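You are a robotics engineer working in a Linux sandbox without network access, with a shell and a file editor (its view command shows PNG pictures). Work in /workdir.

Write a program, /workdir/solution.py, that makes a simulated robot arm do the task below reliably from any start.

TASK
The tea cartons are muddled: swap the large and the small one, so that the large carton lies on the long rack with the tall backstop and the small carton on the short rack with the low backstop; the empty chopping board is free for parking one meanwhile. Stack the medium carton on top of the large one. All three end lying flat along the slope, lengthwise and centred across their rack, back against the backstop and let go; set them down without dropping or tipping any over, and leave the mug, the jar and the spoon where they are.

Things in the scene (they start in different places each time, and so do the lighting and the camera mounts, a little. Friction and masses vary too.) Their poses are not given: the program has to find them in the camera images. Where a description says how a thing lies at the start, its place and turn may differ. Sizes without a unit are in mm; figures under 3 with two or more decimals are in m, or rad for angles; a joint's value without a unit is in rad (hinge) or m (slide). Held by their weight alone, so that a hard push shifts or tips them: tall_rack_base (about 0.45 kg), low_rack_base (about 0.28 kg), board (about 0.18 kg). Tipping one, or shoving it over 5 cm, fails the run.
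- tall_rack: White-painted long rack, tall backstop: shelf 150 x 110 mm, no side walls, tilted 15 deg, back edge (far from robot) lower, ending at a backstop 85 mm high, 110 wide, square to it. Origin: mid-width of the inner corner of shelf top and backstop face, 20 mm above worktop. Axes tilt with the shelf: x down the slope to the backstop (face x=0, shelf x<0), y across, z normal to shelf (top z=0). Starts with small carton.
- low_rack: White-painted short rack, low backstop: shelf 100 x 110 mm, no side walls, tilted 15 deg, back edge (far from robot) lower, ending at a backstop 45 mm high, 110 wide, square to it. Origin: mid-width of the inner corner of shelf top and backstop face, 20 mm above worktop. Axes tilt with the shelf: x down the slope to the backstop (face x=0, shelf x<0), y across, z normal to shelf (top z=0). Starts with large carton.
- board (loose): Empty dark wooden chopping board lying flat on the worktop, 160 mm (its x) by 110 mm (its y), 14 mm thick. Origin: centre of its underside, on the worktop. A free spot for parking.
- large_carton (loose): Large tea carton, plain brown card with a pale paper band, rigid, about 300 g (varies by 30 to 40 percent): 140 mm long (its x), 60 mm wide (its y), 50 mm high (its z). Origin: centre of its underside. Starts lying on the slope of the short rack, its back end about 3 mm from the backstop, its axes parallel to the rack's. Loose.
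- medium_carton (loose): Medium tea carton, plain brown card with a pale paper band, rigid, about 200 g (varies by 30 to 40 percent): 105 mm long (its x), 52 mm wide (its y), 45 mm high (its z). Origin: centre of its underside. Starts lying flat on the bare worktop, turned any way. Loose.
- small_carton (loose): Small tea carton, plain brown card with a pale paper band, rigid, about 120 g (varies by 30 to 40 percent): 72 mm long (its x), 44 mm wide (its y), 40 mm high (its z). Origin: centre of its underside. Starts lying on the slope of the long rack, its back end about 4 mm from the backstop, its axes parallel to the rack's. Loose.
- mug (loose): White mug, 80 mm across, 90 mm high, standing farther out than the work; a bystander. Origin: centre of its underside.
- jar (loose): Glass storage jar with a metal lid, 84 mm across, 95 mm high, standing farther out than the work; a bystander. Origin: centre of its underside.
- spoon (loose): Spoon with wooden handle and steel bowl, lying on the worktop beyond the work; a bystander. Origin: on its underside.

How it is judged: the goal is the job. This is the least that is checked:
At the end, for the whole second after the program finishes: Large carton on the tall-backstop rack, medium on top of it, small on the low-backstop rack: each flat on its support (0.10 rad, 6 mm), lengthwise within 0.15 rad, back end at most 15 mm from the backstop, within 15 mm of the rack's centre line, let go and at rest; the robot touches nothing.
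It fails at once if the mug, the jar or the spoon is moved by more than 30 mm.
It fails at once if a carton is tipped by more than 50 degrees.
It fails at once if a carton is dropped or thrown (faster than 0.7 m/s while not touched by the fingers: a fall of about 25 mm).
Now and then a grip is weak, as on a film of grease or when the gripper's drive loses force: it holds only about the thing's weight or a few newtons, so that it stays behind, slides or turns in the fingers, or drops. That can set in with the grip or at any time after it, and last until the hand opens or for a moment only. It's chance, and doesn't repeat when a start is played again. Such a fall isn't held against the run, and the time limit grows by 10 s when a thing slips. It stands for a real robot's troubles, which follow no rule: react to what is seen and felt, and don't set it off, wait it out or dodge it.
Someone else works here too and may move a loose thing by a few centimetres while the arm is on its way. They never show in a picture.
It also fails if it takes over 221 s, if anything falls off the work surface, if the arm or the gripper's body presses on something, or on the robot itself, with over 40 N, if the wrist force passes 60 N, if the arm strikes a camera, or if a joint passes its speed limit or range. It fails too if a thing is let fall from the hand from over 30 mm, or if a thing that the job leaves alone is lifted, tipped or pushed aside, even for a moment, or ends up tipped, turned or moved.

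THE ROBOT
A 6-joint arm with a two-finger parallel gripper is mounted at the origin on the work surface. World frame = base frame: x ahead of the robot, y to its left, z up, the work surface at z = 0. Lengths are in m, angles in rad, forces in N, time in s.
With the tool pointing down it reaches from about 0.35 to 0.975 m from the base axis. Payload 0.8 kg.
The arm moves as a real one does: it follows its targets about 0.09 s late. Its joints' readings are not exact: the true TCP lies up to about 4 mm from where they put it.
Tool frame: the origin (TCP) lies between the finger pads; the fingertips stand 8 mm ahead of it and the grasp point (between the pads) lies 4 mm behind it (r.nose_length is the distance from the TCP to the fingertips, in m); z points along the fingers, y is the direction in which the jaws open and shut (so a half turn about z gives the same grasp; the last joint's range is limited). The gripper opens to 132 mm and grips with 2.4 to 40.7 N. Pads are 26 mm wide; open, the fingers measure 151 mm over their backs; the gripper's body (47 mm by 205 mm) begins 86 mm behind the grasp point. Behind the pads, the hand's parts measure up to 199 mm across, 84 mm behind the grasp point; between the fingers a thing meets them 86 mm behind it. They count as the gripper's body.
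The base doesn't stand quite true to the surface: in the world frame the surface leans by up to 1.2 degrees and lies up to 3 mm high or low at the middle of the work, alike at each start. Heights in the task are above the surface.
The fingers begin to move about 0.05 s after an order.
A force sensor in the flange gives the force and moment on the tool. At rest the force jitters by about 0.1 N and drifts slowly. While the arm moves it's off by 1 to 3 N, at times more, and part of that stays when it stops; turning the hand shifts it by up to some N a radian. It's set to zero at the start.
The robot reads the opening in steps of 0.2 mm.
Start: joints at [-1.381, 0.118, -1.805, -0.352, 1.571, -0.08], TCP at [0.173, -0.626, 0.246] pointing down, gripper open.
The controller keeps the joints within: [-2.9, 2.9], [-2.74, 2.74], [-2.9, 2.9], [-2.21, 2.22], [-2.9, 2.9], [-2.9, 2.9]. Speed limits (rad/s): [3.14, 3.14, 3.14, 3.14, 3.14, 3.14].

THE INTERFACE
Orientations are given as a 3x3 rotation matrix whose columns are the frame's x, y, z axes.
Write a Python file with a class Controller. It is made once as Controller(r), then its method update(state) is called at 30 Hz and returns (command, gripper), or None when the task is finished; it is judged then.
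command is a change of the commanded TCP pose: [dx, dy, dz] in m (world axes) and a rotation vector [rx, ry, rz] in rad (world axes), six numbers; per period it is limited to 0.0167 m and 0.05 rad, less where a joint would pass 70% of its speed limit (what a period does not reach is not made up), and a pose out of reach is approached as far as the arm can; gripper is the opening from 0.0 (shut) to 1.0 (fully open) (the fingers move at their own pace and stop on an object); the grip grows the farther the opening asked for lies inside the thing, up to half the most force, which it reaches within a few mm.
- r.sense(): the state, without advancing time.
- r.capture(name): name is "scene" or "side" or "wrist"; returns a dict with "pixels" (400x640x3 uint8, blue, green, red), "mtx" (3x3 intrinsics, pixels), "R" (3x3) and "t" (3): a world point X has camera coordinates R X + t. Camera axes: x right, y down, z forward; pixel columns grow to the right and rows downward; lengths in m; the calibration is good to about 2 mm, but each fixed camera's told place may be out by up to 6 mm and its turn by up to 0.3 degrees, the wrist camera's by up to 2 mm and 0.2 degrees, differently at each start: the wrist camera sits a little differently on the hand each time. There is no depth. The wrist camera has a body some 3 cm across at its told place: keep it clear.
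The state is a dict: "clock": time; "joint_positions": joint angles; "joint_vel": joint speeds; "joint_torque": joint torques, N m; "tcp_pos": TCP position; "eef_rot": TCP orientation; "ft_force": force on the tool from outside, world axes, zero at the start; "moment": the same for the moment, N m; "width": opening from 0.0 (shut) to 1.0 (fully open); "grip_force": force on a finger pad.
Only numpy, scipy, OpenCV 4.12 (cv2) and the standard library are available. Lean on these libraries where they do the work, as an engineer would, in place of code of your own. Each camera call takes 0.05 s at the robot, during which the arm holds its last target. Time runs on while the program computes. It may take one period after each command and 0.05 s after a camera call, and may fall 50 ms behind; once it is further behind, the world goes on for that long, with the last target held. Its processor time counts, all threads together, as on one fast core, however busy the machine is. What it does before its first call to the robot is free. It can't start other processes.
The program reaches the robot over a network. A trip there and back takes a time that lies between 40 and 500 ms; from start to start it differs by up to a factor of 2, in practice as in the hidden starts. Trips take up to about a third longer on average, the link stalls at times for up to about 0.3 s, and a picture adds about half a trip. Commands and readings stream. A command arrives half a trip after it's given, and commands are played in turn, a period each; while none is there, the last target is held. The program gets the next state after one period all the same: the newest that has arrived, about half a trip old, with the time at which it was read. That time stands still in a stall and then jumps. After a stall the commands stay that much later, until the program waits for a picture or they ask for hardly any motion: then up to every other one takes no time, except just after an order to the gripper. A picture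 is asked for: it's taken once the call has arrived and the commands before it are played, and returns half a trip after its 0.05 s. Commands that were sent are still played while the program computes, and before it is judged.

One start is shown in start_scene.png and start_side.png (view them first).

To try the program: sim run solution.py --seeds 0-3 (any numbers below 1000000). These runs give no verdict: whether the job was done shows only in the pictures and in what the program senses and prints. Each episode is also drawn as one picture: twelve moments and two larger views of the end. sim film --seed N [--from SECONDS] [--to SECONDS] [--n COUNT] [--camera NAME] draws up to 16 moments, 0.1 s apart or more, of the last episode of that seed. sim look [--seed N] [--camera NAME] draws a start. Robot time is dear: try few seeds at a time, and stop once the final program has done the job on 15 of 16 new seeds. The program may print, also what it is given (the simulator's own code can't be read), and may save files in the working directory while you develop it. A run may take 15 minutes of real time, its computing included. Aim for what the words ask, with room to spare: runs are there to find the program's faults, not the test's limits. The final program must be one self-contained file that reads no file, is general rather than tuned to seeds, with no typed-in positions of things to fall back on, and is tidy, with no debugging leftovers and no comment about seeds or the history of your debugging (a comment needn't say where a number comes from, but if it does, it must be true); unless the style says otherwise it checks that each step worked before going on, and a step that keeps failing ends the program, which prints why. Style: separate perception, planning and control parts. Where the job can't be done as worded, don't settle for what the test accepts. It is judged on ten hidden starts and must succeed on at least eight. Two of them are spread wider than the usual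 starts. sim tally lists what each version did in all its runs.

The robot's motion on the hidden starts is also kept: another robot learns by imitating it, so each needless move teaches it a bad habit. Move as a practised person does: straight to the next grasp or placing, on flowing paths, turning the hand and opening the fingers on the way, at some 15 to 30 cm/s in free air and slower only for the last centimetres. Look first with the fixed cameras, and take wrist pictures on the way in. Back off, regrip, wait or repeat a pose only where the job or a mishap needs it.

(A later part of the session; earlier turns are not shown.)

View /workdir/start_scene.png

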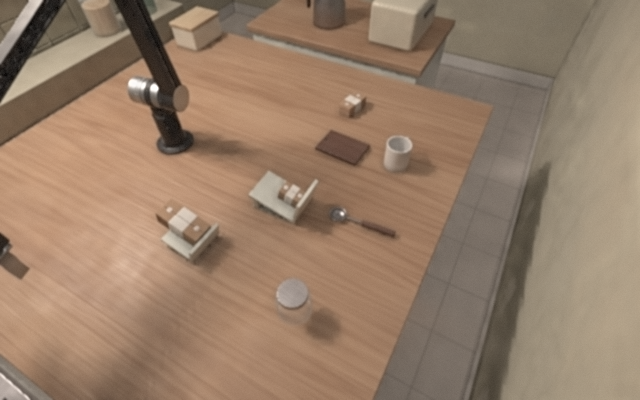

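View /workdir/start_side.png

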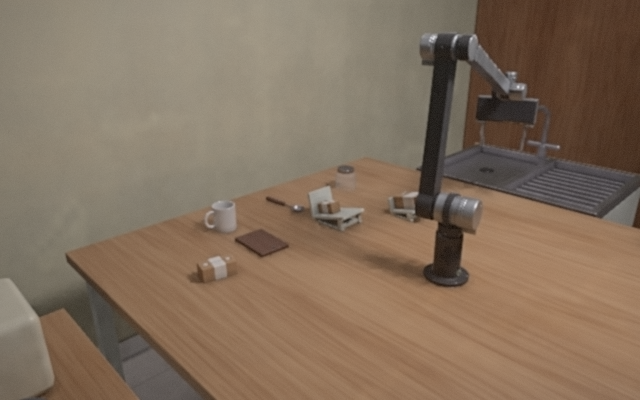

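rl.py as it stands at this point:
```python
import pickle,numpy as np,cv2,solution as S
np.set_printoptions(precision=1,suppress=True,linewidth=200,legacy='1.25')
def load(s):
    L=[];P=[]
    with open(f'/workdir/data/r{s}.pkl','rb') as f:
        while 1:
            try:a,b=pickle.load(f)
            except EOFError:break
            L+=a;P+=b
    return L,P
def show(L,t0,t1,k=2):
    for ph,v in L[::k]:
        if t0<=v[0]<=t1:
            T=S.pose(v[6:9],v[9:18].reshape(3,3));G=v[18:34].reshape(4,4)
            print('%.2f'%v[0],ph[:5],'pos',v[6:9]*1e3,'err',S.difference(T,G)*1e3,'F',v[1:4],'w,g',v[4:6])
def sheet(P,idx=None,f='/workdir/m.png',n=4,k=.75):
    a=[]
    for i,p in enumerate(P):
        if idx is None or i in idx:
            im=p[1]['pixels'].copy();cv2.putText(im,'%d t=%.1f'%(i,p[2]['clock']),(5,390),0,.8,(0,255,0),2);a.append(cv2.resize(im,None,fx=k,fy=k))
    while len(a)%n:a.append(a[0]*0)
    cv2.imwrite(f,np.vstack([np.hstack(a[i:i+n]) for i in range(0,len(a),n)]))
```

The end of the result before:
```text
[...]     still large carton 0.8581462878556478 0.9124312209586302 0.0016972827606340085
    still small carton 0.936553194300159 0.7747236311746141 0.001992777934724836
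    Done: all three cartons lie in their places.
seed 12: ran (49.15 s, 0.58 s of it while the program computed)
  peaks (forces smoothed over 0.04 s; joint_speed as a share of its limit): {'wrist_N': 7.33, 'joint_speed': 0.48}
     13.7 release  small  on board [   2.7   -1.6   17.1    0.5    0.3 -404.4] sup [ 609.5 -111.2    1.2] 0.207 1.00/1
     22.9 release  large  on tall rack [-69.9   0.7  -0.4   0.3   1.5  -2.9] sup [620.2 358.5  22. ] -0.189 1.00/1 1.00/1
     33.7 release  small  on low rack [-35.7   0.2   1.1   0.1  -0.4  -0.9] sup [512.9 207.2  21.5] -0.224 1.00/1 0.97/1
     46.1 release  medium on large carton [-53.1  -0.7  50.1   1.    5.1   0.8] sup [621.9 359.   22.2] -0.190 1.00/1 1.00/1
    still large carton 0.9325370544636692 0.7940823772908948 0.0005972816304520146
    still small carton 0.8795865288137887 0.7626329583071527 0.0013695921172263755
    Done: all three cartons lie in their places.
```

```bash
cd /workdir; awk '/^seed 5:/,/Done/' o.txt | head -18; awk '/^seed 10:/,/Done/' o.txt | head -12;awk '/^seed 11:/,/Done/' o.txt | tail -14; grep drawn o.txt | head -1; python3 - <<'E'
from rl import *
L,P=load(5);show(L,21,25,3);A=[P[i] for i in (4,8,9,10)]
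L,P=load(10);print();show(L,7,9.5,3);A+=[P[i] for i in (2,3,6,7)]
L,P=load(11);print();show(L,42,48,3);A+=P[15:19]
sheet(A)
E
```

View /workdir/m.png

```text
seed 5: ran (53.99 s, 0.82 s of it while the program computed)
  peaks (forces smoothed over 0.04 s; joint_speed as a share of its limit): {'wrist_N': 7.77, 'joint_speed': 0.44}
  printed:
      4.6 look_at  small  on tall rack [-40.5 -10.5  -1.5  -0.2  -0.5   0.3] sup [ 582.7 -379.7   21.1] -0.126 0.85/1 0.81/1 0.92/1 0.82/1 1.00/1 0.99/1
      6.5 pick     small  grip [ -1.3   0.1 -20.   -0.2  -3.1  -0.2] w 43.8 F 20.3 1.00/1
     11.2 carry    small  grip [ -0.2   0.1 -21.1   0.2  -0.4  -1.1] w 43.8 F 20.4 sup [366.4 379.4   0.6] 0.047 1.00/1 0.63/4
     13.5 set_down small  dF [-0.7 -0.8  1.8] 
     14.2 release  small  on board [   3.     0.8   12.2   -0.1    1.2 -182.5] sup [366.4 379.4   0.6] 0.047 0.98/1
     17.8 look_at  large  on low rack [-73.1   7.7   0.7   0.1  -1.3  -1.6] sup [ 517.2 -189.1   20.3] -0.271 1.00/1 1.00/1
     19.7 pick     large  grip [ -1.5   0.1 -26.   -1.    8.1  -0.4] w 59.7 F 20.3 1.00/1
     22.1 carry    large  grip [ -1.4   0.1 -25.9  -2.1   8.8  -0.7] w 59.7 F 20.3 sup [ 582.5 -379.7   21.1] -0.125 1.00/1 1.00/1
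     23.9 set_down large  dF [ 0.1 -0.3  2.3] 
     24.8 release  large  on None [ 507.3 -368.9   59.    63.8  597.4 -140.6] 0.93/1 0.90/4
     26.7 look_at  large  on tall rack [-70.7  -0.3  -2.9  -0.2  -2.9  -2. ] sup [ 581.7 -379.6   21.4] -0.115 0.97/1
     30.7 look_at  small  on board [   3.3    0.7   12.8    0.3   -0.7 -183.7] sup [366.4 379.4   0.6] 0.047 1.00/1
     32.6 pick     small  grip [ -1.3   0.1 -21.1  -0.3   5.   -0.5] w 43.8 F 20.3 1.00/1
     36.5 carry    small  grip [ -2.3   0.  -22.3  -1.    2.4  -1.6] w 43.8 F 20.3 sup [ 514.9 -188.    20.5] -0.267 1.00/1 1.00/1
     38.3 set_down small  dF [-0.9  0.7  1.8] 
seed 10: ran (57.65 s, 0.79 s of it while the program computed)
  peaks (forces smoothed over 0.04 s; joint_speed as a share of its limit): {'wrist_N': 8.87, 'joint_speed': 0.38}
  printed:
      5.6 look_at  small  on tall rack [-40.    9.7  -0.1   0.   -0.6  -0.9] sup [ 691.7 -135.6   22.2] -0.207 0.83/1 0.89/1 0.56/10 0.83/1 0.99/1 0.99/1
      7.9 pick     small   1.00/1
    Trying again: the grip on the small carton is not sound.
      9.4 look_at  small  on tall rack [-40.3  10.5  -1.1  -0.1  -0.7  -2.3] sup [ 691.8 -135.5   22.2] -0.206 0.99/1 0.99/1
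     11.5 pick     small  grip [ -0.9   1.7 -20.2  -0.3  -2.9  -0.5] w 43.8 F 20.3 0.99/1
     15.9 carry    small  grip [  0.8   1.9 -17.5   0.4  -0.3   0.8] w 43.8 F 20.3 sup [ 409.3 -288.7    4.5] 0.396 1.00/1 0.40/9 0.50/10
     18.5 set_down small  dF [-0.4  0.1  1.7] 
     19.4 release  small  on board [   0.3   -1.8   10.4   -0.3    0.1 -390.3] sup [ 409.3 -288.7    4.5] 0.396 0.98/1
     23.1 look_at  large  on low rack [-73.3  -3.7   0.6  -0.3   0.4  -3.8] sup [431.6 307.   19.4] 0.210 0.99/1 0.97/1
     38.4 release  small  on low rack [-36.2  -0.7   0.4   0.3  -0.1   1.1] sup [678.6 170.1  21.7] -0.217 1.00/1 1.00/1
     41.3 look_at  medium on worktop [426.  -30.6  -1.6   0.   -0.2 704.3] sup [ 0.   0.  -1.6] 0.000 1.00/1
     43.4 pick     medium grip [  0.5   0.  -21.3  -0.1   3.6  -0.2] w 51.8 F 17.2 1.00/1
     45.3 carry    medium  1.00/2
    Trying again: the medium carton slipped from the fingers.
     47.0 look_at  medium on worktop [423.4 -28.4  -1.    0.1  -1.6 703.3] sup [ 0.   0.  -1.6] 0.000 1.00/1
     49.1 pick     medium grip [ -0.4   0.  -21.7  -0.5   2.5  -0.6] w 51.8 F 20.3 1.00/1
     52.4 carry    medium grip [ -1.1  -0.2 -22.5  -0.7   6.7  -0.5] w 51.8 F 20.3 sup [398.4 265.4  19.3] -0.291 1.00/1 1.00/1
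     54.3 set_down medium dF [-1.4 -0.5  2.4] 
     55.4 release  medium on large carton [-53.8  -0.4  49.7   0.    4.6  -0.4] sup [399.9 267.8  19.5] -0.289 0.99/1 1.00/1
    still large carton 0.8581462878556478 0.9124312209586302 0.0016972827606340085
    still small carton 0.936553194300159 0.7747236311746141 0.001992777934724836
     57.0 withdraw         
    Done: all three cartons lie in their places.
seed 5 drawn, picture: /workdir/pics/film_39_5.png
21.07 carry pos [ 484.2 -232.3  177.9] err [-28.5 117.   21.3  -0.6  -4.8 -80. ] F [-0.1 -1.2 -1.4] w,g [59.7 20.3]
21.13 carry pos [ 487.7 -250.5  177.5] err [-29.2 112.9  39.3  -2.8   0.5 -67.1] F [ 0.3 -2.8 -2.7] w,g [59.7 20.3]
21.23 carry pos [ 494.  -273.9  176.5] err [-24.7  95.8  57.    1.6   0.8 -47.2] F [ 1.1 -2.2 -3.3] w,g [59.7 20.3]
21.32 carry pos [ 500.2 -299.   176.3] err [-19.1  72.4  70.2  -1.3  -0.  -28.4] F [ 1.9 -1.9 -1.7] w,g [59.7 20.3]
21.46 carry pos [ 511.8 -331.7  169.3] err [-7.6 40.  70.1 -2.8 -6.3 -5.7] F [ 0.2 -2.9 -2.6] w,g [59.7 20.3]
21.53 carry pos [ 515.8 -347.8  159.4] err [-3.6 24.  61.7 -3.2 -7.6 -1.3] F [-0.6 -2.6 -2.4] w,g [59.7 20.3]
22.14 set_d pos [ 523.7 -369.7  101. ] err [ 4.3  2.1  3.6 -4.1 -3.6  7.2] F [-0.7 -2.2 -3.1] w,g [59.7 20.3]
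22.32 set_d pos [ 520.9 -371.1   98.9] err [ 1.1  0.7  5.1 -0.9 -1.   2.3] F [-0.5 -2.2 -3.1] w,g [59.7 20.3]
22.43 set_d pos [ 519.6 -372.9   98.6] err [-1.1 -0.8 13.6 -1.3 -2.  -1.3] F [-0.3 -2.4 -2.7] w,g [59.7 20.3]
22.53 set_d pos [ 519.  -373.5   98.4] err [-2.4 -1.3 21.2 -1.8 -3.1 -3. ] F [-0.9 -2.5 -3.3] w,g [59.7 20.3]
22.63 set_d pos [ 519.  -373.6   97.9] err [-2.6 -1.4 25.9 -2.2 -4.2 -3.3] F [-0.7 -2.4 -2.9] w,g [59.7 20.3]
22.73 set_d pos [ 520.1 -374.4   94.7] err [-1.5 -2.1 26.3 -4.1 -6.3 -3.1] F [-0.5 -2.2 -2.2] w,g [59.7 20.3]
22.83 set_d pos [ 520.2 -374.1   85.8] err [-1.5 -1.9 19.6 -1.1 -3.6 -3.2] F [-0.8 -3.2 -3.2] w,g [59.7 20.3]
22.94 set_d pos [ 519.2 -373.5   75.8] err [-2.5 -1.2 11.2  2.8  1.5 -3.2] F [-1.  -2.3 -4.3] w,g [59.7 20.3]
23.00 set_d pos [ 519.8 -373.8   72.9] err [-1.9 -1.5  8.6  2.3  0.9 -3.1] F [-0.5 -2.2 -3.9] w,g [59.7 20.3]
23.14 set_d pos [ 521.3 -373.9   69. ] err [-0.4 -1.7  4.9  0.3 -0.6 -2.1] F [-0.8 -2.9 -3.5] w,g [59.7 20.3]
23.24 set_d pos [ 521.4 -373.2   66.8] err [-0.1 -0.9  3.2  1.1  0.1 -1.1] F [-0.7 -2.5 -3.1] w,g [59.7 20.3]
23.34 set_d pos [ 522.  -373.1   66. ] err [ 0.6 -0.9  3.  -0.4 -0.5 -0.4] F [-0.7 -2.3 -2.8] w,g [59.7 20.3]
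23.44 set_d pos [ 522.1 -372.9   65.3] err [ 0.9 -0.7  2.7 -0.3 -0.4 -0. ] F [-0.4 -2.7 -3. ] w,g [59.7 20.3]
23.53 set_d pos [ 522.  -372.6   64.6] err [ 0.8 -0.4  2.5  0.2  0.1  0.2] F [-0.6 -2.4 -3.3] w,g [59.7 20.3]
23.62 set_d pos [ 522.  -372.7   64.4] err [ 1.  -0.5  2.8 -0.2 -0.4  0.1] F [-0.6 -2.6 -3.2] w,g [59.7 20.3]
23.72 set_d pos [ 522.1 -372.9   64.3] err [ 1.2 -0.7  3.1 -1.5 -0.4 -0.9] F [-0.9 -2.7 -2.4] w,g [59.7 20.3]
23.81 set_d pos [ 522.2 -372.9   64.2] err [ 1.5 -0.7  3.6 -2.  -0.6 -0.7] F [-0.7 -2.9 -2. ] w,g [59.7 20.3]
23.85 set_d pos [ 522.3 -372.9   64.2] err [ 1.6 -0.8  4.  -2.4 -0.6 -0.4] F [-0.6 -2.9 -1.8] w,g [59.7 20.3]
23.94 set_d pos [ 522.5 -372.9   64.1] err [ 2.  -0.7  4.4 -3.2 -0.7  1.1] F [-0.8 -2.8 -0.7] w,g [59.7 20.3]
24.14 relea pos [ 522.7 -372.7   64. ] err [ 2.2 -0.6  2.5 -4.5 -0.7  3.9] F [-2.1 -1.9  2.7] w,g [59.7 20.3]
24.23 relea pos [ 522.7 -372.8   64. ] err [ 2.2 -0.6 -3.  -4.7 -1.   3.9] F [-3.  -1.3  4.8] w,g [59.7 20.3]
24.98 look_ pos [ 518.7 -370.6   62.9] err [-1.8  1.5 -4.9  5.4  5.5 -1.2] F [-0.5 -2.6 -0.7] w,g [80.1  0. ]

7.68 pick pos [ 659.6 -120.    50.9] err [-0.8 -0.9 -2.6 -0.8  4.9 -0.4] F [ 0.1 -1.9 -1.1] w,g [43.8  3.6]
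7.78 pick pos [ 659.6 -120.    50.9] err [-0.9 -0.9 -2.6 -0.8  4.9 -0.4] F [ 0.  -1.8 -1. ] w,g [43.8  3.6]
7.89 look_ pos [ 659.6 -120.    50.9] err [-0.9 -0.9 -2.6 -0.8  5.  -0.4] F [ 0.2 -2.  -1.3] w,g [43.8  3.6]
7.99 look_ pos [ 659.4 -119.9   51.4] err [-1.1 -0.9 -3.8 -0.7  5.1 -0.3] F [ 0.  -2.  -0.9] w,g [44.2  0. ]
8.08 look_ pos [ 660.1 -119.4   52.6] err [-0.4 -0.3 -7.4  1.5  2.1 -1. ] F [ 0.3 -1.7 -0.6] w,g [56.6  0. ]
8.18 look_ pos [ 660.2 -118.5   53. ] err [ -0.2   0.5 -15.1   4.9   0.9  -2. ] F [ 0.2 -1.1 -0.5] w,g [66.6  0. ]
8.28 look_ pos [ 660.3 -118.7   53.3] err [ -0.1   0.3 -28.1   5.1   1.1  -2. ] F [ 0.2 -1.5 -0.7] w,g [67.8  0. ]
8.40 look_ pos [ 660.2 -118.6   53.5] err [ -0.1   0.2 -46.1   7.1   3.5  -1.6] F [ 0.4 -1.6 -0.6] w,g [68.  0.]
8.50 look_ pos [ 659.4 -118.5   54.8] err [ -0.7   0.  -59.9   8.3   6.6  -1.6] F [ 0.3 -2.  -1.4] w,g [68.  0.]
8.57 look_ pos [ 658.5 -118.5   57.5] err [ -1.3  -0.3 -65.2   7.7   8.4  -1.3] F [ 0.4 -1.6 -0.8] w,g [68.  0.]
8.67 look_ pos [ 656.8 -118.4   62.8] err [ -2.7  -0.4 -61.8   7.5  12.3  -1. ] F [-0.2 -1.8 -1. ] w,g [68.  0.]
9.47 pick pos [ 659.1 -118.5  124.6] err [-0.5 -0.6  0.2  0.6  1.6 -0.3] F [ 0.  -1.7 -1.6] w,g [68.  0.]

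42.00 pick pos [426.6 -35.1 109.8] err [   0.8   -4.6   77.9    3.     5.  -132.8] F [ 2.   3.  -1.1] w,g [75.9  0. ]
42.10 pick pos [428.  -34.7 105.6] err [   2.2   -4.2   79.9    2.9   -0.9 -124.5] F [2.8 2.8 0.4] w,g [75.9  0. ]
42.27 pick pos [426.8 -32.6  78.5] err [  0.9  -2.1  56.9   2.4   0.5 -64.3] F [ 2.5  3.3 -1.4] w,g [75.9  0. ]
42.37 pick pos [426.4 -31.8  61.6] err [  0.5  -1.3  41.2   3.    0.5 -27.6] F [ 2.2  2.7 -1. ] w,g [75.9  0. ]
42.45 pick pos [425.8 -31.7  48.3] err [ -0.   -1.1  27.9   3.    1.7 -10.6] F [ 2.5  3.5 -0.8] w,g [75.9  0. ]
42.50 pick pos [425.9 -31.7  42.1] err [ 0.  -1.2 21.6  2.8  1.6 -6.6] F [ 2.7  2.7 -1.4] w,g [75.9  0. ]
42.68 pick pos [426.3 -32.   27.3] err [ 0.5 -1.5  5.4  1.8  0.3 -3.7] F [ 1.8  2.5 -0.9] w,g [75.9  0. ]
43.45 carry pos [424.7 -30.8  22. ] err [-1.1 -0.3 -1.5 -0.4  4.7 -3.4] F [ 2.1  2.7 -2.3] w,g [51.8 17.2]
43.55 carry pos [424.8 -30.8  22.4] err [-1.  -0.2 -2.4 -0.4  3.9 -2.9] F [ 2.   2.5 -2.4] w,g [51.8 17.2]
43.65 carry pos [425.  -30.7  22.8] err [-0.8 -0.2 -5.9 -0.4  2.9 -1.6] F [ 1.7  2.7 -2.5] w,g [51.8 17.2]
43.75 carry pos [425.1 -30.8  23.1] err [ -0.7  -0.3 -12.9  -0.4   2.4  -0.9] F [ 1.5  2.7 -2.5] w,g [51.8 17.2]
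43.82 carry pos [425.2 -30.8  23.2] err [ -0.6  -0.3 -24.8  -0.4   2.2  -0.6] F [ 1.7  3.1 -2.1] w,g [51.8 17.2]
43.92 carry pos [425.2 -30.8  23.2] err [ -0.6  -0.4 -43.2  -0.4   2.   -0.3] F [ 1.8  2.8 -2.3] w,g [51.8 17.2]
44.04 carry pos [425.2 -30.7  23.8] err [ -0.3  -0.8 -67.7  -0.1   1.5  -0. ] F [ 2.   3.4 -2.7] w,g [51.8 17.2]
44.14 carry pos [424.9 -30.9  26. ] err [  0.3  -5.5 -91.9  -0.2   1.    5. ] F [ 2.5  3.1 -2.7] w,g [51.8 17.2]
44.24 carry pos [423.4 -30.8  30.2] err [   1.   -16.2 -109.1    4.4   -1.5   31. ] F [ 2.4  2.2 -2.4] w,g [51.8 17.2]
44.35 carry pos [421.4 -30.3  38.7] err [   2.6  -33.2 -115.6   13.6   -7.6   80.8] F [ 1.9  2.8 -2.9] w,g [51.8 17.2]
44.42 carry pos [421.2 -30.   49.1] err [   6.7  -54.1 -113.1   24.4  -22.   148.4] F [ 2.   2.7 -2.2] w,g [51.4 17.2]
44.52 carry pos [422.2 -29.   69.6] err [ 11.8 -72.9 -95.3  38.  -42.  219.8] F [ 2.3  2.6 -1.2] w,g [45.2  0. ]
44.63 carry pos [422.6 -29.3  97.9] err [ 13.9 -81.7 -67.9  34.6 -50.  248.8] F [1.5 2.7 0.1] w,g [44.2  0. ]
45.42 look_ pos [407.4  54.3 165.9] err [-1.4  2.7  0.4  2.6 -1.   4.8] F [ 2.4  1.9 -0.4] w,g [44.  0.]
45.48 look_ pos [407.8  55.6 166.5] err [-2.1  9.   2.9 10.   2.8 -3.4] F [ 2.5  2.8 -1. ] w,g [44.  0.]
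45.54 look_ pos [408.1  53.9 166.9] err [ -3.8  16.6   7.1   1.2  22.1 -31.6] F [ 2.3  2.3 -0.8] w,g [44.  0.]
45.73 look_ pos [408.6  53.  166.8] err [ -5.7  27.   12.2  -4.8  62.9 -89.8] F [ 1.8  2.2 -1.1] w,g [44.  0.]
45.84 look_ pos [408.8  52.4 166.4] err [  -8.4   39.3   18.6  -16.1  117.7 -166.6] F [ 2.5  2.8 -1.4] w,g [53.7  0. ]
45.88 look_ pos [408.8  51.7 166.2] err [ -11.1   50.5   26.1  -29.3  163.3 -228.5] F [ 2.3  2.7 -0.8] w,g [61.4  0. ]
46.03 look_ pos [415.1  44.3 168.2] err [  -7.1   52.6   37.   -36.5  162.5 -238.1] F [ 3.1  3.7 -1.2] w,g [75.2  0. ]
46.14 look_ pos [418.1  32.2 164.7] err [  -5.7   46.7   43.1  -40.   139.3 -207.3] F [ 2.6  2.3 -0.2] w,g [75.9  0. ]
46.24 look_ pos [418.4  21.9 160.6] err [  -6.    38.1   44.8  -45.9  126.5 -194. ] F [ 1.9  2.5 -0.2] w,g [75.9  0. ]
46.33 look_ pos [422.5  20.9 158.5] err [  -1.9   37.2   43.7  -21.2   87.  -135. ] F [2.7 3.8 0.6] w,g [75.9  0. ]
47.10 pick pos [425.5 -19.5 116.4] err [ 1.1 -3.1  1.9 -3.2 -1.6 -2.6] F [ 1.4  2.9 -0.5] w,g [75.9  0. ]
47.23 pick pos [425.  -18.3 115.8] err [ 0.7 -0.7  4.8 -1.8 -2.3 -1.2] F [ 2.   2.7 -0.5] w,g [75.9  0. ]
47.33 pick pos [424.8 -17.7 115.6] err [  0.9   3.   14.1   0.7 -14.4   0.3] F [ 1.1  2.6 -0.3] w,g [75.9  0. ]
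47.39 pick pos [424.8 -17.3 115.6] err [  1.3   7.4  29.2   6.6 -49.3   3.4] F [ 1.2  2.4 -0.3] w,g [75.9  0. ]
47.52 pick pos [424.8 -16.9 115.4] err [  1.6  10.8  47.9  14.2 -97.8   8.6] F [ 1.2  2.8 -0.2] w,g [75.9  0. ]
47.61 pick pos [425.  -16.9 114.8] err [   1.8   11.4   64.1   18.  -126.3   11.7] F [1.2 3.2 0. ] w,g [75.9  0. ]
47.69 pick pos [424.5 -17.  112.1] err [   1.3   11.4   73.6   18.8 -127.7   12.9] F [ 1.5  2.7 -0.2] w,g [75.9  0. ]
47.79 pick pos [425.4 -16.6 107.5] err [   2.1   11.8   77.2   19.1 -124.9   18. ] F [1.4 2.8 0.3] w,g [75.9  0. ]
47.89 pick pos [423.7 -16.8  93.8] err [  0.4  11.6  69.1  16.6 -98.2  23. ] F [ 2.2  3.8 -0. ] w,g [75.9  0. ]
```

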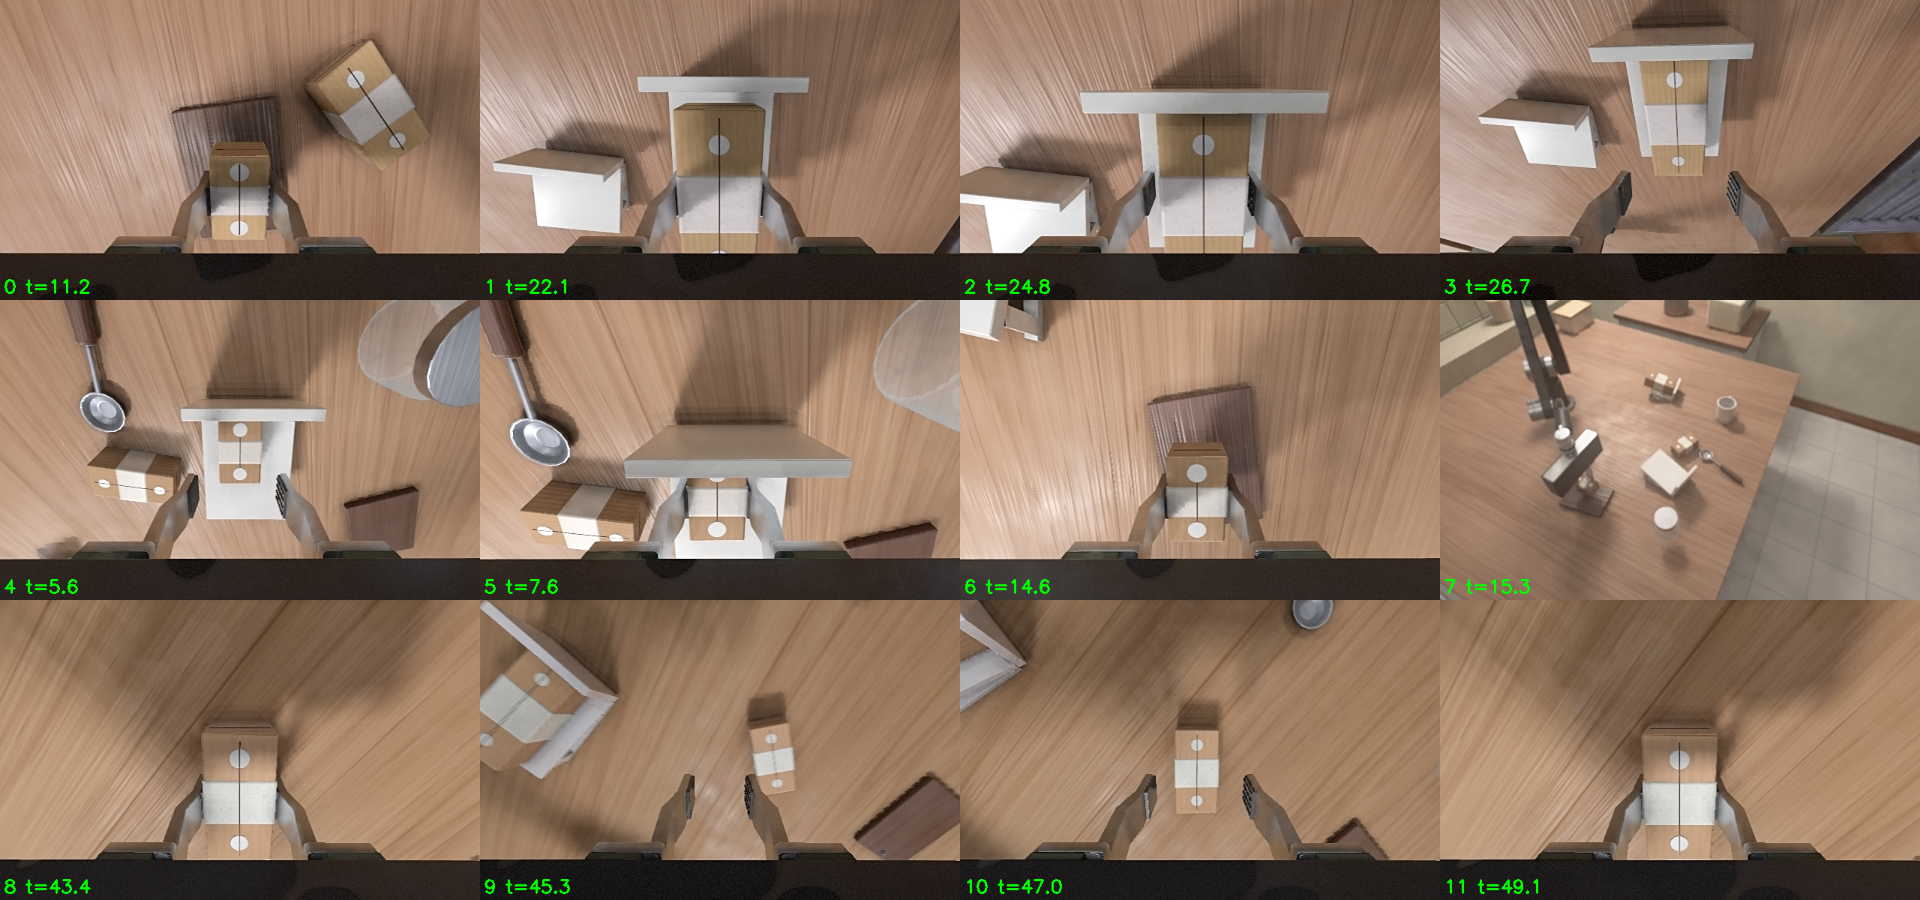

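```bash
cd /workdir; python3 - <<'E'
from rl import *
A=[]
for s in range(13):
    if s==3:continue
    L,P=load(s);a=P[6 if s==10 else 4][1]['pixels'][50:350,160:480]
    b,g,r=cv2.split(np.log(cv2.GaussianBlur(a.astype('f4')+4,(3,3),.7)))
    p=.45*b+.55*r-g
    v=lambda x,k:cv2.cvtColor(np.clip((x-np.median(x))*k+90,0,255).astype('u1'),8)
    A.append(np.hstack([a,v(p,2000),v(3*p-.45*g,250)]))
cv2.imwrite('m.png',np.vstack([np.hstack(A[i:i+2]) for i in range(0,12,2)]))
E
```

View /workdir/m.png

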